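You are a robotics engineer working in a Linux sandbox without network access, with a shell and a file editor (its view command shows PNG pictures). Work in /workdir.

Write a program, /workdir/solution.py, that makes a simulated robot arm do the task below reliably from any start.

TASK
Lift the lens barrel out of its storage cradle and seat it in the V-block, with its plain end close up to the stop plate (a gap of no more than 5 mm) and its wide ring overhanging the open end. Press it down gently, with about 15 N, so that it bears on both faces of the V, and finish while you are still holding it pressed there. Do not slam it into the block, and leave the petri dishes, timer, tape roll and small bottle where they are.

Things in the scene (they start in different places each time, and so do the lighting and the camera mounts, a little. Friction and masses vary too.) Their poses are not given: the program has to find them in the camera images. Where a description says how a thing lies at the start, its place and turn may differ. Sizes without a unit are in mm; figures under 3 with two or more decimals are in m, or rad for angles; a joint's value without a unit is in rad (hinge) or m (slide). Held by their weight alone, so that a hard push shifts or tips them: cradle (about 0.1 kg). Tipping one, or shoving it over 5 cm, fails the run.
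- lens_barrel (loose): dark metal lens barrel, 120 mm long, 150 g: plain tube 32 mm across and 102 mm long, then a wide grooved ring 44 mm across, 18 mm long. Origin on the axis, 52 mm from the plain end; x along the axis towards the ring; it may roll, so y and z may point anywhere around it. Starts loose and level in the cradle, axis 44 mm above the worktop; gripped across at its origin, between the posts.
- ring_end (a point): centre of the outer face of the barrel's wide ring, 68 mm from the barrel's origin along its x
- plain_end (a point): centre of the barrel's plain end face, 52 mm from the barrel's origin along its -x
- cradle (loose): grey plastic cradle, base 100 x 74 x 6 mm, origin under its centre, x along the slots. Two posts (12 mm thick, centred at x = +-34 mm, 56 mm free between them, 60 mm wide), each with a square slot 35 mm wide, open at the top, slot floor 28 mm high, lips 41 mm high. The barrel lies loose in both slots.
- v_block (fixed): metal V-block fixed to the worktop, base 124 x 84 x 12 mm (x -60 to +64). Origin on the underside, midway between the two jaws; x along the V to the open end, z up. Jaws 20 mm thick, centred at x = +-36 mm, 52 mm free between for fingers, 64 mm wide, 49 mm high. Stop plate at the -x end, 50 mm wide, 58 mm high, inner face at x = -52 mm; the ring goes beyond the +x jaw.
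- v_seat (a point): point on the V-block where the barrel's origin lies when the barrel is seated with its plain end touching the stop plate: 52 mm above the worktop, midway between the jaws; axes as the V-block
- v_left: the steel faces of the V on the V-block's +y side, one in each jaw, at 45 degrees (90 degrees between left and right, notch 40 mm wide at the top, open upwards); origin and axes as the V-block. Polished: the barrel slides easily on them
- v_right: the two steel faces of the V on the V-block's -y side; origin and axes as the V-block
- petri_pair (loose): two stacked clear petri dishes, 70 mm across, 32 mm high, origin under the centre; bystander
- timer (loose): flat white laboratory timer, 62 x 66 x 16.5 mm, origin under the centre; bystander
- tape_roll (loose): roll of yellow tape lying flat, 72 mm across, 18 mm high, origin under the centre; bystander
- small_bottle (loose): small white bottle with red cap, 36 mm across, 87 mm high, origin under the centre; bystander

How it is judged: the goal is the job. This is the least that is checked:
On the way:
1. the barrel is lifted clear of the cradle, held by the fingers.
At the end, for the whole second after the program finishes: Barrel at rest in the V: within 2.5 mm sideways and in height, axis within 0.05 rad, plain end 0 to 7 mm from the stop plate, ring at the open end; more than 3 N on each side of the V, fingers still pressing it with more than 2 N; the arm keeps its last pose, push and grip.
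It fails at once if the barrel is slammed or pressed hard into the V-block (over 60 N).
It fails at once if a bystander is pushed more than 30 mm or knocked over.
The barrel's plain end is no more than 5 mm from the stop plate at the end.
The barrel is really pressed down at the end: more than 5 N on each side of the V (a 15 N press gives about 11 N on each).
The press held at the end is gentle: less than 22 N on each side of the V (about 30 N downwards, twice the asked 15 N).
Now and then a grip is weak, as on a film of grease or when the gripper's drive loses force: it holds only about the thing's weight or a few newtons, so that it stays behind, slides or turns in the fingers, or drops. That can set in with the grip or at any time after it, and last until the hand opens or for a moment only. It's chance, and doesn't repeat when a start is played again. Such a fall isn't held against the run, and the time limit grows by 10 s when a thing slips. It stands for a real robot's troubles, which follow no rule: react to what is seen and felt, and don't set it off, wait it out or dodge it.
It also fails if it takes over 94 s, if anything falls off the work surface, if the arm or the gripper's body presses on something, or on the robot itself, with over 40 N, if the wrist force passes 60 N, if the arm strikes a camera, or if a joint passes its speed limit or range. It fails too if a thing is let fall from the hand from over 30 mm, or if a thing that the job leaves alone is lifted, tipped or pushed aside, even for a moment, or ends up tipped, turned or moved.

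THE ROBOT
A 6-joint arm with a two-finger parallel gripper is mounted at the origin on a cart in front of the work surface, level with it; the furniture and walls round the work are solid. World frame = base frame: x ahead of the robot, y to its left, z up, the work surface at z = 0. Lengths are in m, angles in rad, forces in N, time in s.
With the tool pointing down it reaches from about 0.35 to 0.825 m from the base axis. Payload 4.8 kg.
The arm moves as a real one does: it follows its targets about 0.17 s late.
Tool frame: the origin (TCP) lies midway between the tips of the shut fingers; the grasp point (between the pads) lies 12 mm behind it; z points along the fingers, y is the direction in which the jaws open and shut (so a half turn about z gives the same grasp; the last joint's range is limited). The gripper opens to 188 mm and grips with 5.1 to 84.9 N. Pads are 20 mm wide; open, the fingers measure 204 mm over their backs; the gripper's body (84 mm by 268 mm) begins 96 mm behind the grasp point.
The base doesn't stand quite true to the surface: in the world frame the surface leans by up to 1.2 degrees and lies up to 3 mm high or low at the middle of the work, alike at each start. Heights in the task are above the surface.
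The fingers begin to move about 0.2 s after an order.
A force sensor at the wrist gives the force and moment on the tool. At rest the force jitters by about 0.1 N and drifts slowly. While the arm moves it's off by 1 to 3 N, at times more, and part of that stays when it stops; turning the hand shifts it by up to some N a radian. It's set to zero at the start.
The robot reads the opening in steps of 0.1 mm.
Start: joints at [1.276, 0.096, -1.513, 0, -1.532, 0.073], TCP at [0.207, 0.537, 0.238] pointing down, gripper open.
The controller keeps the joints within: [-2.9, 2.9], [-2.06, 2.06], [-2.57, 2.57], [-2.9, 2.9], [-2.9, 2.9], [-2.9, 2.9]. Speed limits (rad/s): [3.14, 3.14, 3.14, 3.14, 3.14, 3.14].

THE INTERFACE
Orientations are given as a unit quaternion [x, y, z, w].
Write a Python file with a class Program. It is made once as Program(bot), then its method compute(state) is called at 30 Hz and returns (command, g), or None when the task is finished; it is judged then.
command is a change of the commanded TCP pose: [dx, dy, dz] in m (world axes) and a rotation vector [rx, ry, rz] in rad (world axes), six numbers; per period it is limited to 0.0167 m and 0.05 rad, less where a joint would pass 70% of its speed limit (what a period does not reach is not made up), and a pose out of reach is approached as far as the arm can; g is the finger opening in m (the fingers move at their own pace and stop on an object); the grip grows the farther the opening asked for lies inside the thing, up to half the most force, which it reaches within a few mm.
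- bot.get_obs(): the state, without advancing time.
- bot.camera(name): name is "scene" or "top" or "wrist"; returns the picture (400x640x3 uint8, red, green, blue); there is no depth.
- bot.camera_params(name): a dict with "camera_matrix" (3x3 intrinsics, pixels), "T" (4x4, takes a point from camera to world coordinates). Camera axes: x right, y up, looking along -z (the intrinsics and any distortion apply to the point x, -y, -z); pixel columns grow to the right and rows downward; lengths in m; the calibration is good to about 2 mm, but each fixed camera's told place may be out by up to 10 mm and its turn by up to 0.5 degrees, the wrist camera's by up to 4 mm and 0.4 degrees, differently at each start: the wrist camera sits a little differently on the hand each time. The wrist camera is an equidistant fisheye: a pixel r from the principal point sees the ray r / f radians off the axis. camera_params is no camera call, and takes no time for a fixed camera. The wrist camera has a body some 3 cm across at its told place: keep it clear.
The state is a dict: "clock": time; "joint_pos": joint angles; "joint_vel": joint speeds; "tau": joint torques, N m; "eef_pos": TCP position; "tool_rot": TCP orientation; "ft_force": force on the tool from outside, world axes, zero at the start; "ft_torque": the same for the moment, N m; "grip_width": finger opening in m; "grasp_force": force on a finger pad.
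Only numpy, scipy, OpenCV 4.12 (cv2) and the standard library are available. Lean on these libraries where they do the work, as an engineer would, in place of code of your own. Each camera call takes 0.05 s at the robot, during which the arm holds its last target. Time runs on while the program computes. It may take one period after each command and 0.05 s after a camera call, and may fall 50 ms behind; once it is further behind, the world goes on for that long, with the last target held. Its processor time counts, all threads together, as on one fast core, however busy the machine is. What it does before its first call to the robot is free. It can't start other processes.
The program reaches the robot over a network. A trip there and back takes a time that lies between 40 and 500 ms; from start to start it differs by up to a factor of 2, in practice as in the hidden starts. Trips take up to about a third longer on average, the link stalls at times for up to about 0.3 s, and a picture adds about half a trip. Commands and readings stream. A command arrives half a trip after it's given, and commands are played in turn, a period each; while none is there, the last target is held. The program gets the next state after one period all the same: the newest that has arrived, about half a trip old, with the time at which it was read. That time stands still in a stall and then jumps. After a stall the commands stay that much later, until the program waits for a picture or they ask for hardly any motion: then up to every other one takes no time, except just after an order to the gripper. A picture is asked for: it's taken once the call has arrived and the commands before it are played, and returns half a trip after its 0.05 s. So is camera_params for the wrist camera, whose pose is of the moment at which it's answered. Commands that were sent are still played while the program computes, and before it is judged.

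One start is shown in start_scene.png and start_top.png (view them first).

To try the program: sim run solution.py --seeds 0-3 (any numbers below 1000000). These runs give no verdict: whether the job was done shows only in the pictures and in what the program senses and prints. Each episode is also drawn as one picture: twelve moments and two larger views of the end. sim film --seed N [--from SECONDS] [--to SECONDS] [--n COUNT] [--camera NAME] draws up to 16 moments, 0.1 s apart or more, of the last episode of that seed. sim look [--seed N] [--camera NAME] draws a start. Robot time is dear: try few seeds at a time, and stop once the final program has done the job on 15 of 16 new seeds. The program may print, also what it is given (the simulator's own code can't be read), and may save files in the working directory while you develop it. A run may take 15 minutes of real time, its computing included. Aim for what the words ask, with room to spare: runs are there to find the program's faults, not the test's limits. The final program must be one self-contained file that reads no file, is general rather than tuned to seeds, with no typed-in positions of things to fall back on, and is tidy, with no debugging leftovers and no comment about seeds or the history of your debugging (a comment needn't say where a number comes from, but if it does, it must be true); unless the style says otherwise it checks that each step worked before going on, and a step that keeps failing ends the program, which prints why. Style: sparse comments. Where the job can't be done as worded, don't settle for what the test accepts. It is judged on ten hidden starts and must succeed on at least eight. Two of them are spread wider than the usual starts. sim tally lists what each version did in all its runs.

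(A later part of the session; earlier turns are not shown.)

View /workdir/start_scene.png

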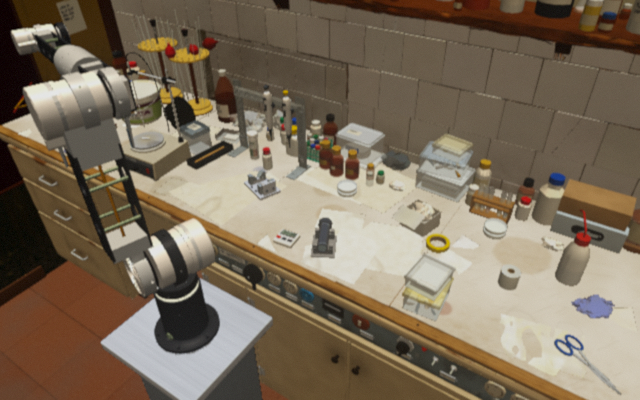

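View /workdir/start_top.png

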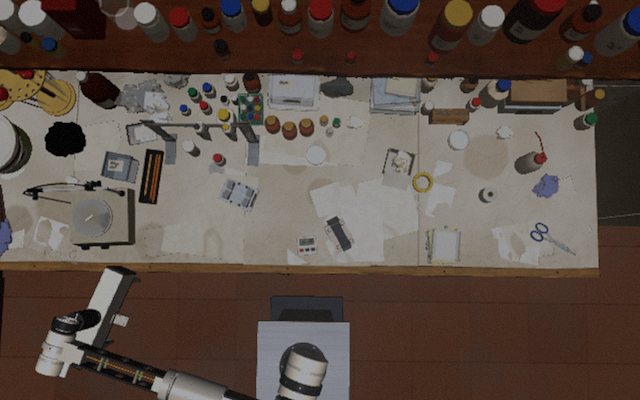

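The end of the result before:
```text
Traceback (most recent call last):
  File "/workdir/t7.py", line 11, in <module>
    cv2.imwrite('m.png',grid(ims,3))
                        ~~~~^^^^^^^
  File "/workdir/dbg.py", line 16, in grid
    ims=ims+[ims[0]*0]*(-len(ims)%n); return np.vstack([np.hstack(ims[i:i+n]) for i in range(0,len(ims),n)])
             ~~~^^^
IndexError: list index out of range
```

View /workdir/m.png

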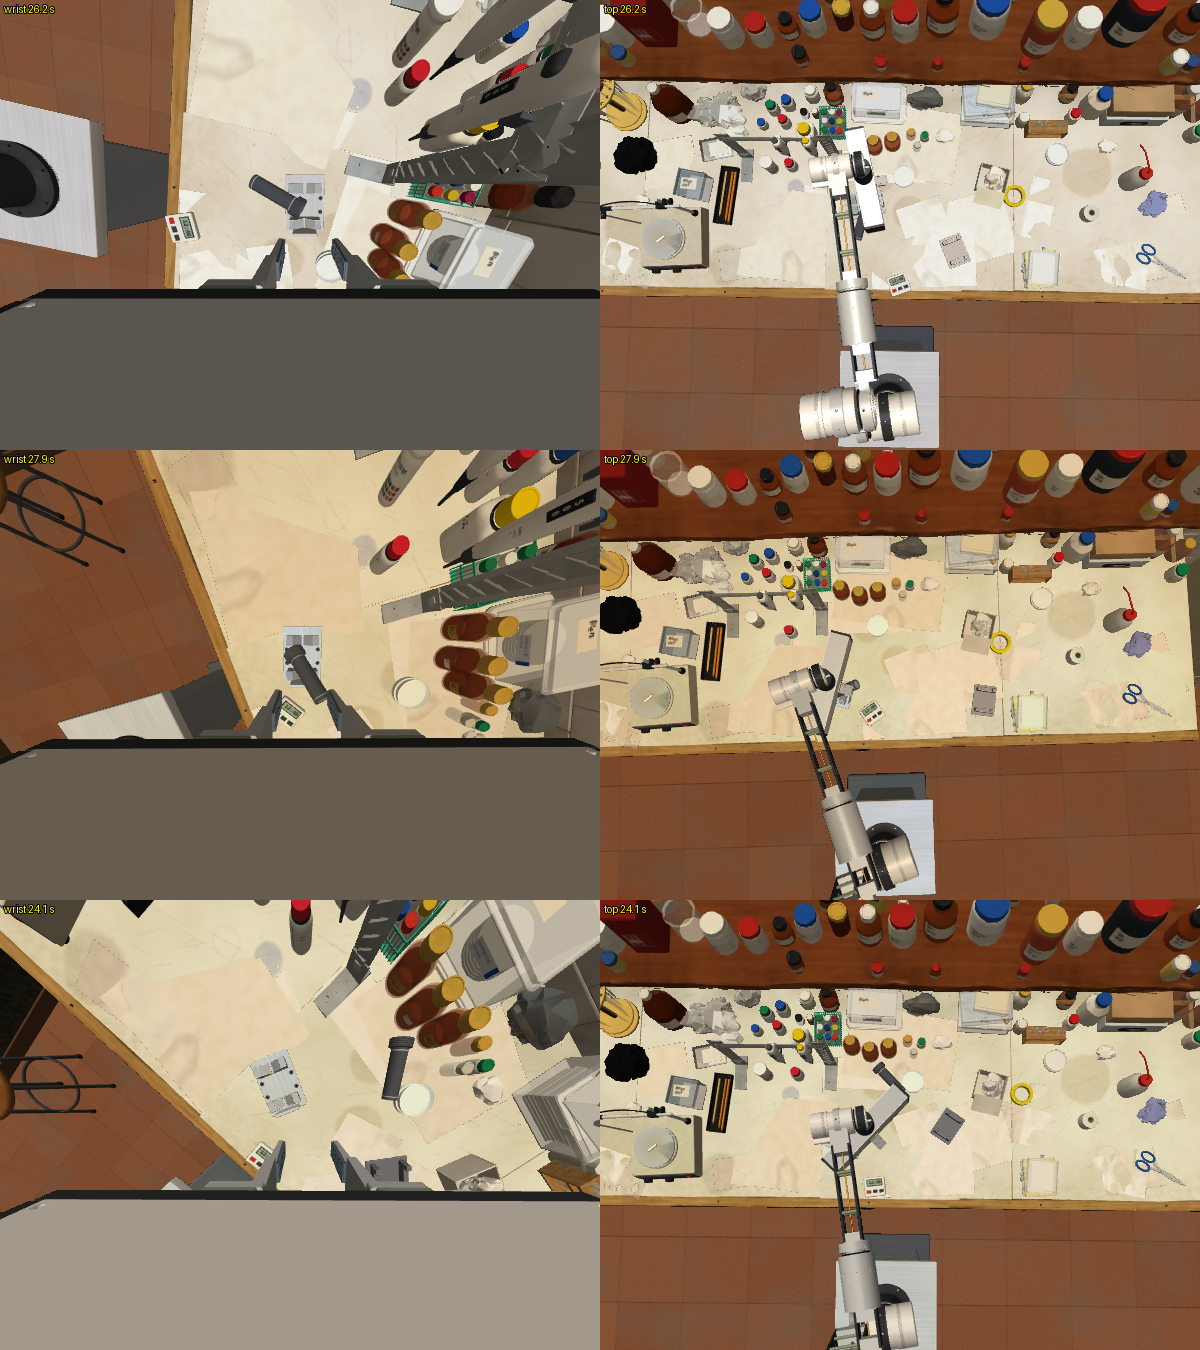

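```bash
cd /workdir; sed -i "/return None/d" inj_drop.py; cat >> harness.py <<'E'
_spot=Base.spot_barrel
def spot(s,v,r):
    T=_spot(s,v,r); s.P('spot',r,None if T is None else desc(T),max(FITS),FITS.clear() or ''); return T
Program.spot_barrel=spot
_pg=Base.plan_grasp
def pg(s):
    G=_pg(s); s.P('grasp',desc(G),desc(np.linalg.inv(G)@s.barrel)); return G
Program.plan_grasp=pg
E
sh mk; cat dev.py inj_drop.py > devi.py; sim run devi.py --seeds 9-12 | cut -c1-200
```

```text
seed 9: ran (53.0 s, 3.59 s of it while the program computed)
  peaks (forces smoothed over 0.04 s; joint_speed as a share of its limit): {'wrist_N': 11.75, 'joint_speed': 0.43}
  printed:
        9.0 survey [625.4  88.1   5.8 103.3  -0.3  -0.3] [0.83, 0.7, 0.83]
       11.6 spot 0.07 [ 472.  -209.2   45.9   22.4   -0.7    0. ] 0.97  
       11.6 find_barrel [ 472.  -209.2   45.9   22.4   -0.7    0. ] 
       11.6 grasp [ 472.1 -209.2   31.9   22.4   -0.7    0. ] [-0.  0. 14. -0.  0. -0.] 
       16.0 held [-1.  -0.  13.8  0.  -0.8  0. ] True grip 31.3 42.4 [0.95]
    INJECT [587.9  25.1  87.   84.4   0.5   0. ]
       19.2 carry failed [] 
    Setback at 19.2 s: the barrel left the fingers.
       20.1 let_go  
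       21.5 spot 0.07 None 0.31  
       23.7 spot 0.25 [504.6  53.8  22.6 -18.8  -4.1   0. ] 0.99  
       28.1 spot 0.07 [504.5  54.5  22.6 -18.8  -4.3   0. ] 1.0  
       28.1 find_barrel [504.5  54.5  22.6 -18.8  -4.3   0. ] 
       28.1 grasp [505.3  54.2  12.6 -18.8  -4.3   0. ] [ 0.  0. 10.  0.  0.  0.] 
       34.6 probe False [505.2  54.4  14.1 -18.8  -4.3  -0. ] 
       38.1 held [-0.1 -0.  11.2  0.  -0.3  0. ] True grip 31.3 42.4 [0.97]
       42.2 held [-0.  -0.  11.4  0.  -0.2  0. ] True grip 31.3 42.4 [0.93]
       46.2 probe True [ 2.5  0.1 53.7 -0.2 -0.   0.4] 
       49.3 press [9.1, 10.6, 13.9] 
       50.5 held [-0.  -0.  11.5  0.  -0.2  0. ] True grip 31.3 42.4 [0.96]
    Seated: gap 2.5 mm, pressing 13.9 N down and 1.2 N sideways.
       51.3 confirm F [ 0.55  1.22 13.88] cop 3 at [ 2.5  0.1 53.6 -0.2  0.   0.4] 
seed 10: ran (51.12 s, 2.74 s of it while the program computed)
  peaks (forces smoothed over 0.04 s; joint_speed as a share of its limit): {'wrist_N': 13.06, 'joint_speed': 0.44}
  printed:
        8.7 survey [505.3 153.6   2.   74.7  -0.6  -0.7] [0.87, 0.7, 0.8]
       12.2 spot 0.07 [ 463.8 -338.    42.2   -8.3   -0.5    0. ] 0.95  
       12.2 find_barrel [ 463.8 -338.    42.2   -8.3   -0.5    0. ] 
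       12.2 grasp [ 464.  -338.    28.2   -8.3   -0.5    0. ] [ 0.  0. 14. -0.  0. -0.] 
       16.8 held [-1.2 -0.  13.8  0.  -0.9  0. ] True grip 31.3 42.4 [0.88]
    INJECT [496.9  45.6  83.2  55.3   0.4   0. ]
       19.5 carry failed [] 
    Setback at 19.5 s: the barrel left the fingers.
       20.4 let_go  
       22.2 spot 0.07 [495.7 124.7  70.7  73.5   8.2   0. ] 0.98  
       24.5 spot 0.07 [495.8 124.   71.1  73.7   8.7  -0. ] 0.99  
       24.5 find_barrel [495.8 124.   71.1  73.7   8.7  -0. ] 
       24.5 grasp [495.2 122.   57.2  73.7   8.7  -0. ] [-0.  0. 14. -0.  0.  0.] 
       31.5 probe False [495.7 121.1  58.7  73.5   8.7  -0.1] 
       35.3 held [ 0.6 -0.  15.   0.  -0.6  0. ] True grip 31.3 42.4 [0.96]
       37.2 held [ 0.5 -0.  15.3  0.  -0.4  0. ] True grip 31.3 42.4 [0.92]
       42.4 probe True [ 1.4 -0.4 52.3 -0.2  0.   0.7] 
       47.1 press [8.5, 11.5, 11.9, 14.1] 
       48.3 held [ 0.5 -0.  15.   0.  -0.4  0. ] True grip 31.3 42.3 [0.93]
    Seated: gap 1.4 mm, pressing 14.1 N down and 2.0 N sideways.
       49.3 confirm F [-0.5   1.97 14.1 ] cop 2 at [ 1.4 -0.5 51.7 -0.3  0.1  0.7] 
seed 11: ran (46.56 s, 3.51 s of it while the program computed)
  peaks (forces smoothed over 0.04 s; joint_speed as a share of its limit): {'wrist_N': 11.82, 'joint_speed': 0.44}
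  printed:
        8.0 survey [532.7 138.9   2.7  68.9  -0.5  -1.4] [0.88, 0.73, 0.9]
       10.6 spot 0.07 [ 582.6 -193.4   45.2  -33.2   -0.5   -0. ] 0.96  
       10.6 find_barrel [ 582.6 -193.4   45.2  -33.2   -0.5   -0. ] 
       10.6 grasp [ 582.7 -193.5   31.2  -33.2   -0.5   -0. ] [ 0.  0. 14. -0.  0.  0.] 
       14.7 held [ 0.   0.  13.9  0.  -0.4  0. ] True grip 31.3 42.4 [0.89]
    INJECT [545.   71.   84.6  46.2   0.   -0. ]
       18.1 carry failed [] 
    Setback at 18.1 s: the barrel left the fingers.
       19.1 let_go  
       20.3 spot 0.07 None 0.38  
       22.5 spot 0.25 [641.9   9.3  23.7  31.8  -3.6   0. ] 1.0  
       24.7 spot 0.07 [641.    9.1  21.4  32.1  -4.    0. ] 1.0  
       24.7 find_barrel [641.    9.1  21.4  32.1  -4.    0. ] 
       24.7 grasp [641.5   9.5  11.5  32.1  -4.    0. ] [-0.  0. 10. -0.  0.  0.] 
       30.5 probe False [641.4   9.8  12.8  32.1  -4.    0. ] 
       33.7 held [-0.1  0.  10.4  0.  -0.4  0. ] True grip 31.3 42.4 [0.96]
       36.0 held [-0.   0.  10.5  0.  -0.4  0. ] True grip 31.3 42.4 [0.98]
       40.4 probe True [ 1.8 -0.6 50.9 -0.1 -0.1  1.4] 
       43.2 press [9.5, 9.4, 13.6] 
       44.2 held [ 0.1  0.  10.7  0.  -0.8  0. ] True grip 31.3 42.5 [0.97]
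    Seated: gap 1.8 mm, pressing 13.6 N down and 0.2 N sideways.
       44.9 confirm F [-0.14  0.19 13.57] cop 7 at [ 1.8 -0.8 50.8 -0.  -0.4  1.4] 
seed 12: ran (53.51 s, 2.1 s of it while the program computed)
  peaks (forces smoothed over 0.04 s; joint_speed as a share of its limit): {'wrist_N': 11.9, 'joint_speed': 0.44}
  printed:
        8.4 survey [501.3 327.7   6.   76.8  -0.3  -1.9] [0.83, 0.67, 0.82]
       12.3 spot 0.07 [ 525.6 -166.1   48.    24.8   -0.7    0. ] 0.95  
       12.3 find_barrel [ 525.6 -166.1   48.    24.8   -0.7    0. ] 
       12.3 grasp [ 525.7 -166.    34.    24.8   -0.7    0. ] [ 0.  0. 14. -0.  0. -0.] 
       17.3 held [-0.4  0.  13.9  0.  -0.8  0. ] True grip 31.3 42.4 [0.91]
    INJECT [507.1 219.1  88.   64.7   0.5   0. ]
       20.2 carry failed [] 
    Setback at 20.2 s: the barrel left the fingers.
       21.1 let_go  
       23.1 spot 0.07 [556.  236.3  24.7  25.3  -3.7   0. ] 0.99  
       25.4 spot 0.07 [554.9 236.1  23.4  25.2  -2.2   0. ] 0.99  
       25.4 find_barrel [554.9 236.1  23.4  25.2  -2.2   0. ] 
       25.4 grasp [555.2 236.3  13.4  25.2  -2.2   0. ] [ 0.  0. 10.  0.  0.  0.] 
       33.1 probe False [555.4 236.5  14.9  25.3  -2.2   0. ] 
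       37.1 held [-0.6  0.  10.5  0.  -2.7  0. ] True grip 31.3 42.4 [0.96]
       40.0 held [-0.5  0.  11.4  0.  -2.6  0. ] True grip 31.3 42.4 [0.96]
       45.8 probe True [ 2.8 -0.4 51.6 -0.1 -0.   1.8] 
       49.4 press [8.9, 10.4, 13.7] 
       50.6 held [-0.5  0.  11.3  0.  -3.4  0. ] True grip 31.3 42.4 [0.94]
    Seated: gap 2.8 mm, pressing 13.6 N down and -1.2 N sideways.
       51.7 confirm F [-0.85 -1.15 13.64] cop 7 at [ 2.8 -0.7 51.2  0.3 -0.8  1.8] 
seed 9 drawn, picture: /workdir/pics/film_24_9.png
seed 10 drawn, picture: /workdir/pics/film_24_10.png
seed 11 drawn, picture: /workdir/pics/film_24_11.png
seed 12 drawn, picture: /workdir/pics/film_24_12.png
4 run
```

```bash
cd /workdir; cat > inj_turn.py <<'E'

MODE={63:'lift',51:'carry',53:'flip',50:'carry2'}
mode=lambda s:MODE[round(s.block[0,3]*100)]
_pg2=Program.plan_grasp
def pg2(s):
    G=_pg2(s)
    if not hasattr(s,'n') and mode(s)!='flip':
        s.n=0; c=pose((0,0,.014)); G=G@c@pose(pitch=-.25 if mode(s)=='carry2' else -.5)@np.linalg.inv(c)
    return G
Program.plan_grasp=pg2
_mh=Program.measure_held
def mh(s):
    if getattr(s,'n',9)==0:
        s.n=1; s.held=pose((0,0,.014))
        if mode(s)!='lift': return True
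    return (yield from _mh(s))
Program.measure_held=mh
def cf(s):
    Base.choose_flip(s)
    if mode(s)=='flip': s.flip=np.pi
Program.choose_flip=cf
E
sed -i "s/^MODE=.*/MODE={63:'lift',51:'carry',53:'flip',50:'carry2'}/; s/MODE\[round(s.block\[0,3\]\*100)\]/{9:'lift',15:'carry',14:'flip',33:'carry2'}[round(s.block[1,3]*100)]/" inj_turn.py
cat dev.py inj_turn.py > devi.py; sim run devi.py --seeds 9-12 | cut -c1-200
```

```text
seed 9: ran (48.45 s, 1.98 s of it while the program computed)
  peaks (forces smoothed over 0.04 s; joint_speed as a share of its limit): {'wrist_N': 13.8, 'joint_speed': 0.43}
  printed:
        8.9 survey [625.4  88.1   6.2 103.3  -0.1  -0.5] [0.82, 0.69, 0.82]
       11.5 spot 0.07 [ 471.9 -209.    45.5   22.3   -0.3   -0. ] 0.96  
       11.5 find_barrel [ 471.9 -209.    45.5   22.3   -0.3   -0. ] 
       11.5 grasp [ 472.  -209.    31.5   22.3   -0.3   -0. ] [ 0.  0. 14. -0.  0. -0.] 
       16.2 held [-1.1 -0.  13.4  0.  27.9  0. ] False grip 31.3 42.4 [0.3, 0.9, 0.92, 0.87, 0.84]
       16.2 pick failed [] 
    Setback at 16.2 s: the barrel slipped as it was lifted.
       17.9 held [-1.1 -0.  13.5  0.  28.1  0. ] True grip 31.3 42.4 [0.95]
       22.4 probe True [-254.5  216.5   40.8  -80.9    0.3   -0.2] 
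       23.7 let_go  
       25.3 spot 0.07 [ 475.4 -210.7   45.3   22.2   -0.7    0. ] 0.92  
       25.3 find_barrel [ 475.4 -210.7   45.3   22.2   -0.7    0. ] 
       25.3 grasp [ 475.5 -210.7   31.3   22.2   -0.7    0. ] [ 0.  0. 14. -0.  0. -0.] 
       29.5 held [ 1.3 -0.  14.6  0.  -0.9  0. ] True grip 31.3 42.4 [0.95]
       32.7 held [ 1.5 -0.  14.8  0.  -1.1  0. ] True grip 31.3 42.4 [0.94]
       37.9 probe True [ 2.2 -0.  51.8 -0.2  0.   0.4] 
       44.7 press [8.4, 9.7, 13.1, 13.1, 13.1, 15.5] 
       45.8 held [ 1.5 -0.  15.   0.  -1.5  0. ] True grip 31.3 42.4 [0.97]
    Seated: gap 2.1 mm, pressing 15.5 N down and 0.0 N sideways.
       46.7 confirm F [ 1.92  0.05 15.51] cop 4 at [ 2.1  0.1 51.8 -0.1 -0.3  0.5] 
seed 10: stopped at 32.35 s: the force at the wrist passed 60 N (32.35 s, 3.99 s of it while the program computed)
  peaks (forces smoothed over 0.04 s; joint_speed as a share of its limit): {'wrist_N': 61.61, 'joint_speed': 0.44}
  printed:
        8.7 survey [505.2 153.6   2.   74.6  -0.6  -0.5] [0.86, 0.7, 0.82]
       12.2 spot 0.07 [ 463.8 -338.    42.1   -8.3   -0.5    0. ] 0.95  
       12.2 find_barrel [ 463.8 -338.    42.1   -8.3   -0.5    0. ] 
       12.2 grasp [ 464.  -338.1   28.1   -8.3   -0.5    0. ] [-0.  0. 14. -0.  0. -0.] 
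       19.3 carry failed [] 
    Setback at 19.3 s: the barrel left the fingers.
       20.2 let_go  
       21.8 spot 0.07 None 0.59  
       24.2 spot 0.25 None 0.52  
seed 11: ran (34.23 s, 1.52 s of it while the program computed)
  peaks (forces smoothed over 0.04 s; joint_speed as a share of its limit): {'wrist_N': 11.94, 'joint_speed': 0.51}
  printed:
        8.0 survey [532.7 138.9   2.7  68.9  -0.5  -1.4] [0.88, 0.73, 0.89]
       12.8 spot 0.07 [ 581.8 -193.9   47.4  -33.2    1.4    0. ] 0.89  
       12.8 find_barrel [ 581.8 -193.9   47.4  -33.2    1.4    0. ] 
       12.8 grasp [ 581.5 -193.7   33.4  146.8   -1.4    0. ] [   0.    0.   14. -180.    0.    0.] 
       16.9 held [ -0.7   0.   11.8 180.   -1.5   0. ] True grip 31.3 42.4 [0.97]
       23.5 held [ -0.9   0.   11.1 180.   -1.7   0. ] True grip 31.3 42.4 [0.99]
       28.1 probe True [ 1.8 -0.7 50.   0.   0.   1.3] 
       30.9 press [9.9, 9.9, 14.3] 
       31.9 held [ -0.9   0.   12.2 180.   -1.8   0. ] True grip 31.3 42.5 [0.99]
    Seated: gap 1.7 mm, pressing 14.2 N down and 0.5 N sideways.
       32.6 confirm F [ 0.5   0.53 14.22] cop -5 at [ 1.7 -0.7 51.  -0.  -0.1  1.3] 
seed 12: ran (48.61 s, 2.02 s of it while the program computed)
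  peaks (forces smoothed over 0.04 s; joint_speed as a share of its limit): {'wrist_N': 13.49, 'joint_speed': 0.44}
  printed:
        8.4 survey [501.3 327.7   6.2  76.9  -0.4  -2.1] [0.8, 0.66, 0.82]
       12.3 spot 0.07 [ 525.5 -166.1   48.1   24.8   -0.6   -0. ] 0.95  
       12.3 find_barrel [ 525.5 -166.1   48.1   24.8   -0.6   -0. ] 
       12.3 grasp [ 525.6 -166.    34.1   24.8   -0.6   -0. ] [-0.  0. 14. -0.  0. -0.] 
       20.0 held [-0.8  0.  13.8  0.  14.   0. ] False grip 31.3 42.4 [0.52, 0.94, 0.91, 0.94, 0.94]
       20.0 carry failed [] 
    Setback at 20.0 s: the barrel slipped on the way.
       21.9 held [-0.9  0.  13.3  0.  13.8  0. ] True grip 31.3 42.4 [0.95]
       27.4 probe True [ 8.4 -0.8 50.5 -0.1 -0.2  2.1] 
       28.6 let_go  
       31.2 spot 0.07 [501.7 336.8  57.7  76.7   0.3   0. ] 0.99  
       31.2 find_barrel [501.7 336.8  57.7  76.7   0.3   0. ] 
       31.2 grasp [501.7 336.7  43.7  76.7   0.3   0. ] [-0.  0. 14.  0.  0. -0.] 
       35.7 held [ 1.9  0.  15.1  0.  -0.6  0. ] True grip 31.3 42.4 [0.96]
       40.8 probe True [ 2.8 -0.6 52.6 -0.1 -0.1  2. ] 
       44.5 press [9.4, 11.1, 13.9] 
       45.8 held [ 1.9  0.  14.8  0.  -0.7  0. ] True grip 31.3 42.4 [0.93]
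    Seated: gap 2.8 mm, pressing 13.9 N down and -1.2 N sideways.
       46.8 confirm F [-1.17 -1.17 13.88] cop -2 at [ 2.8 -0.8 51.9 -0.1 -0.2  2. ] 
seed 9 drawn, picture: /workdir/pics/film_28_9.png
seed 10 drawn, picture: /workdir/pics/film_28_10.png
seed 11 drawn, picture: /workdir/pics/film_28_11.png
seed 12 drawn, picture: /workdir/pics/film_28_12.png
4 run
```

```bash
cd /workdir; sim film --seed 10 --from 17.5 --to 32.3 --n 16 --camera scene; sim film --seed 10 --from 18 --to 22 --n 12 --camera wrist
```

View /workdir/pics/film_28_10.png

```text
picture: /workdir/pics/part_1_10.png
picture: /workdir/pics/part_2_10.png
```

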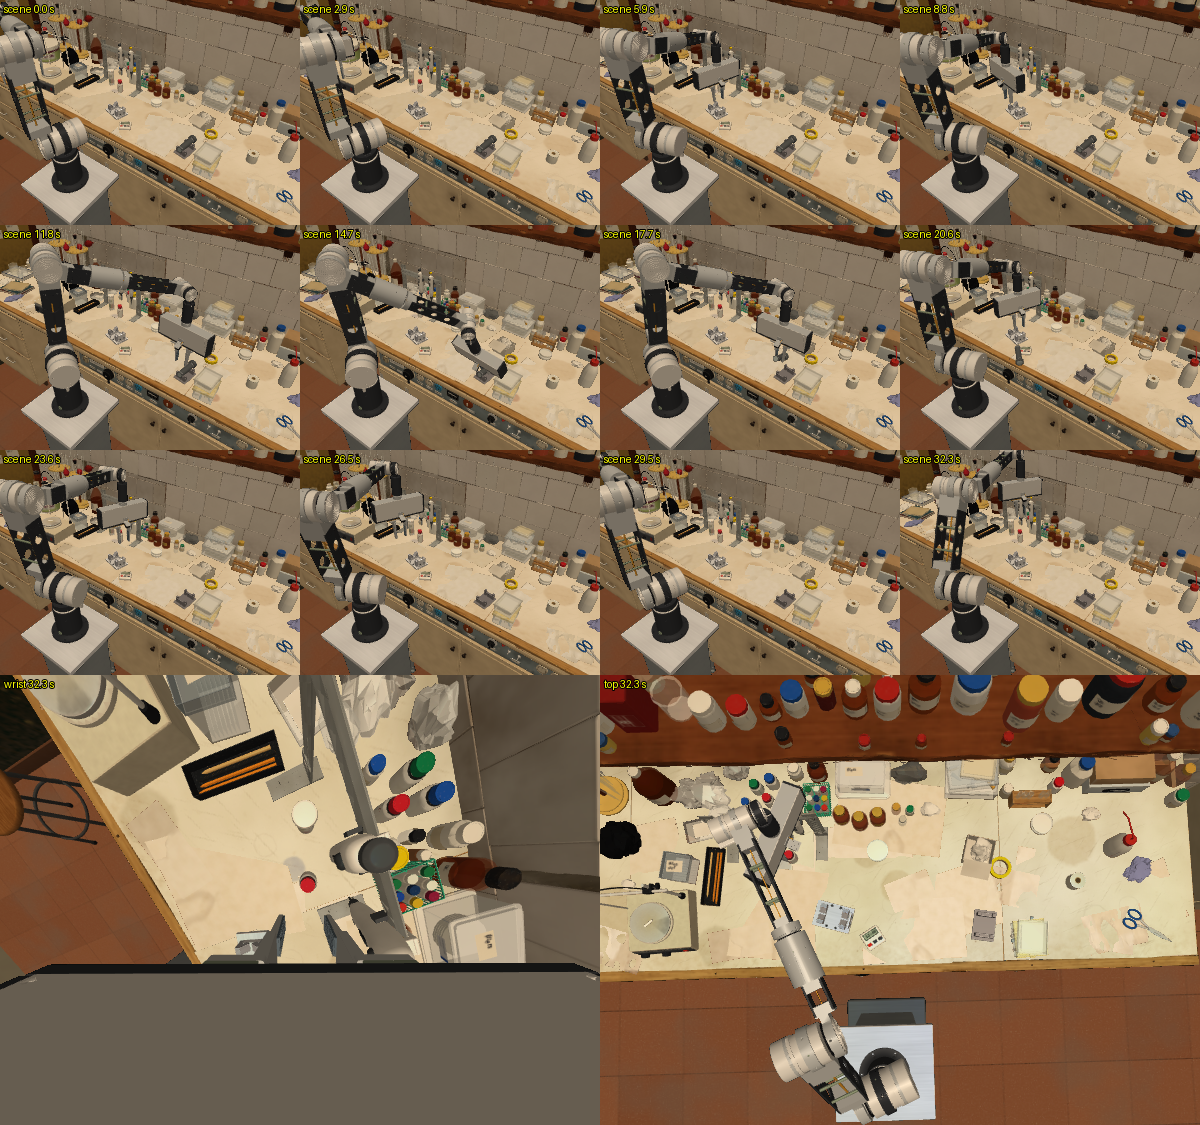

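View /workdir/pics/part_2_10.png

View /workdir/pics/part_1_10.png

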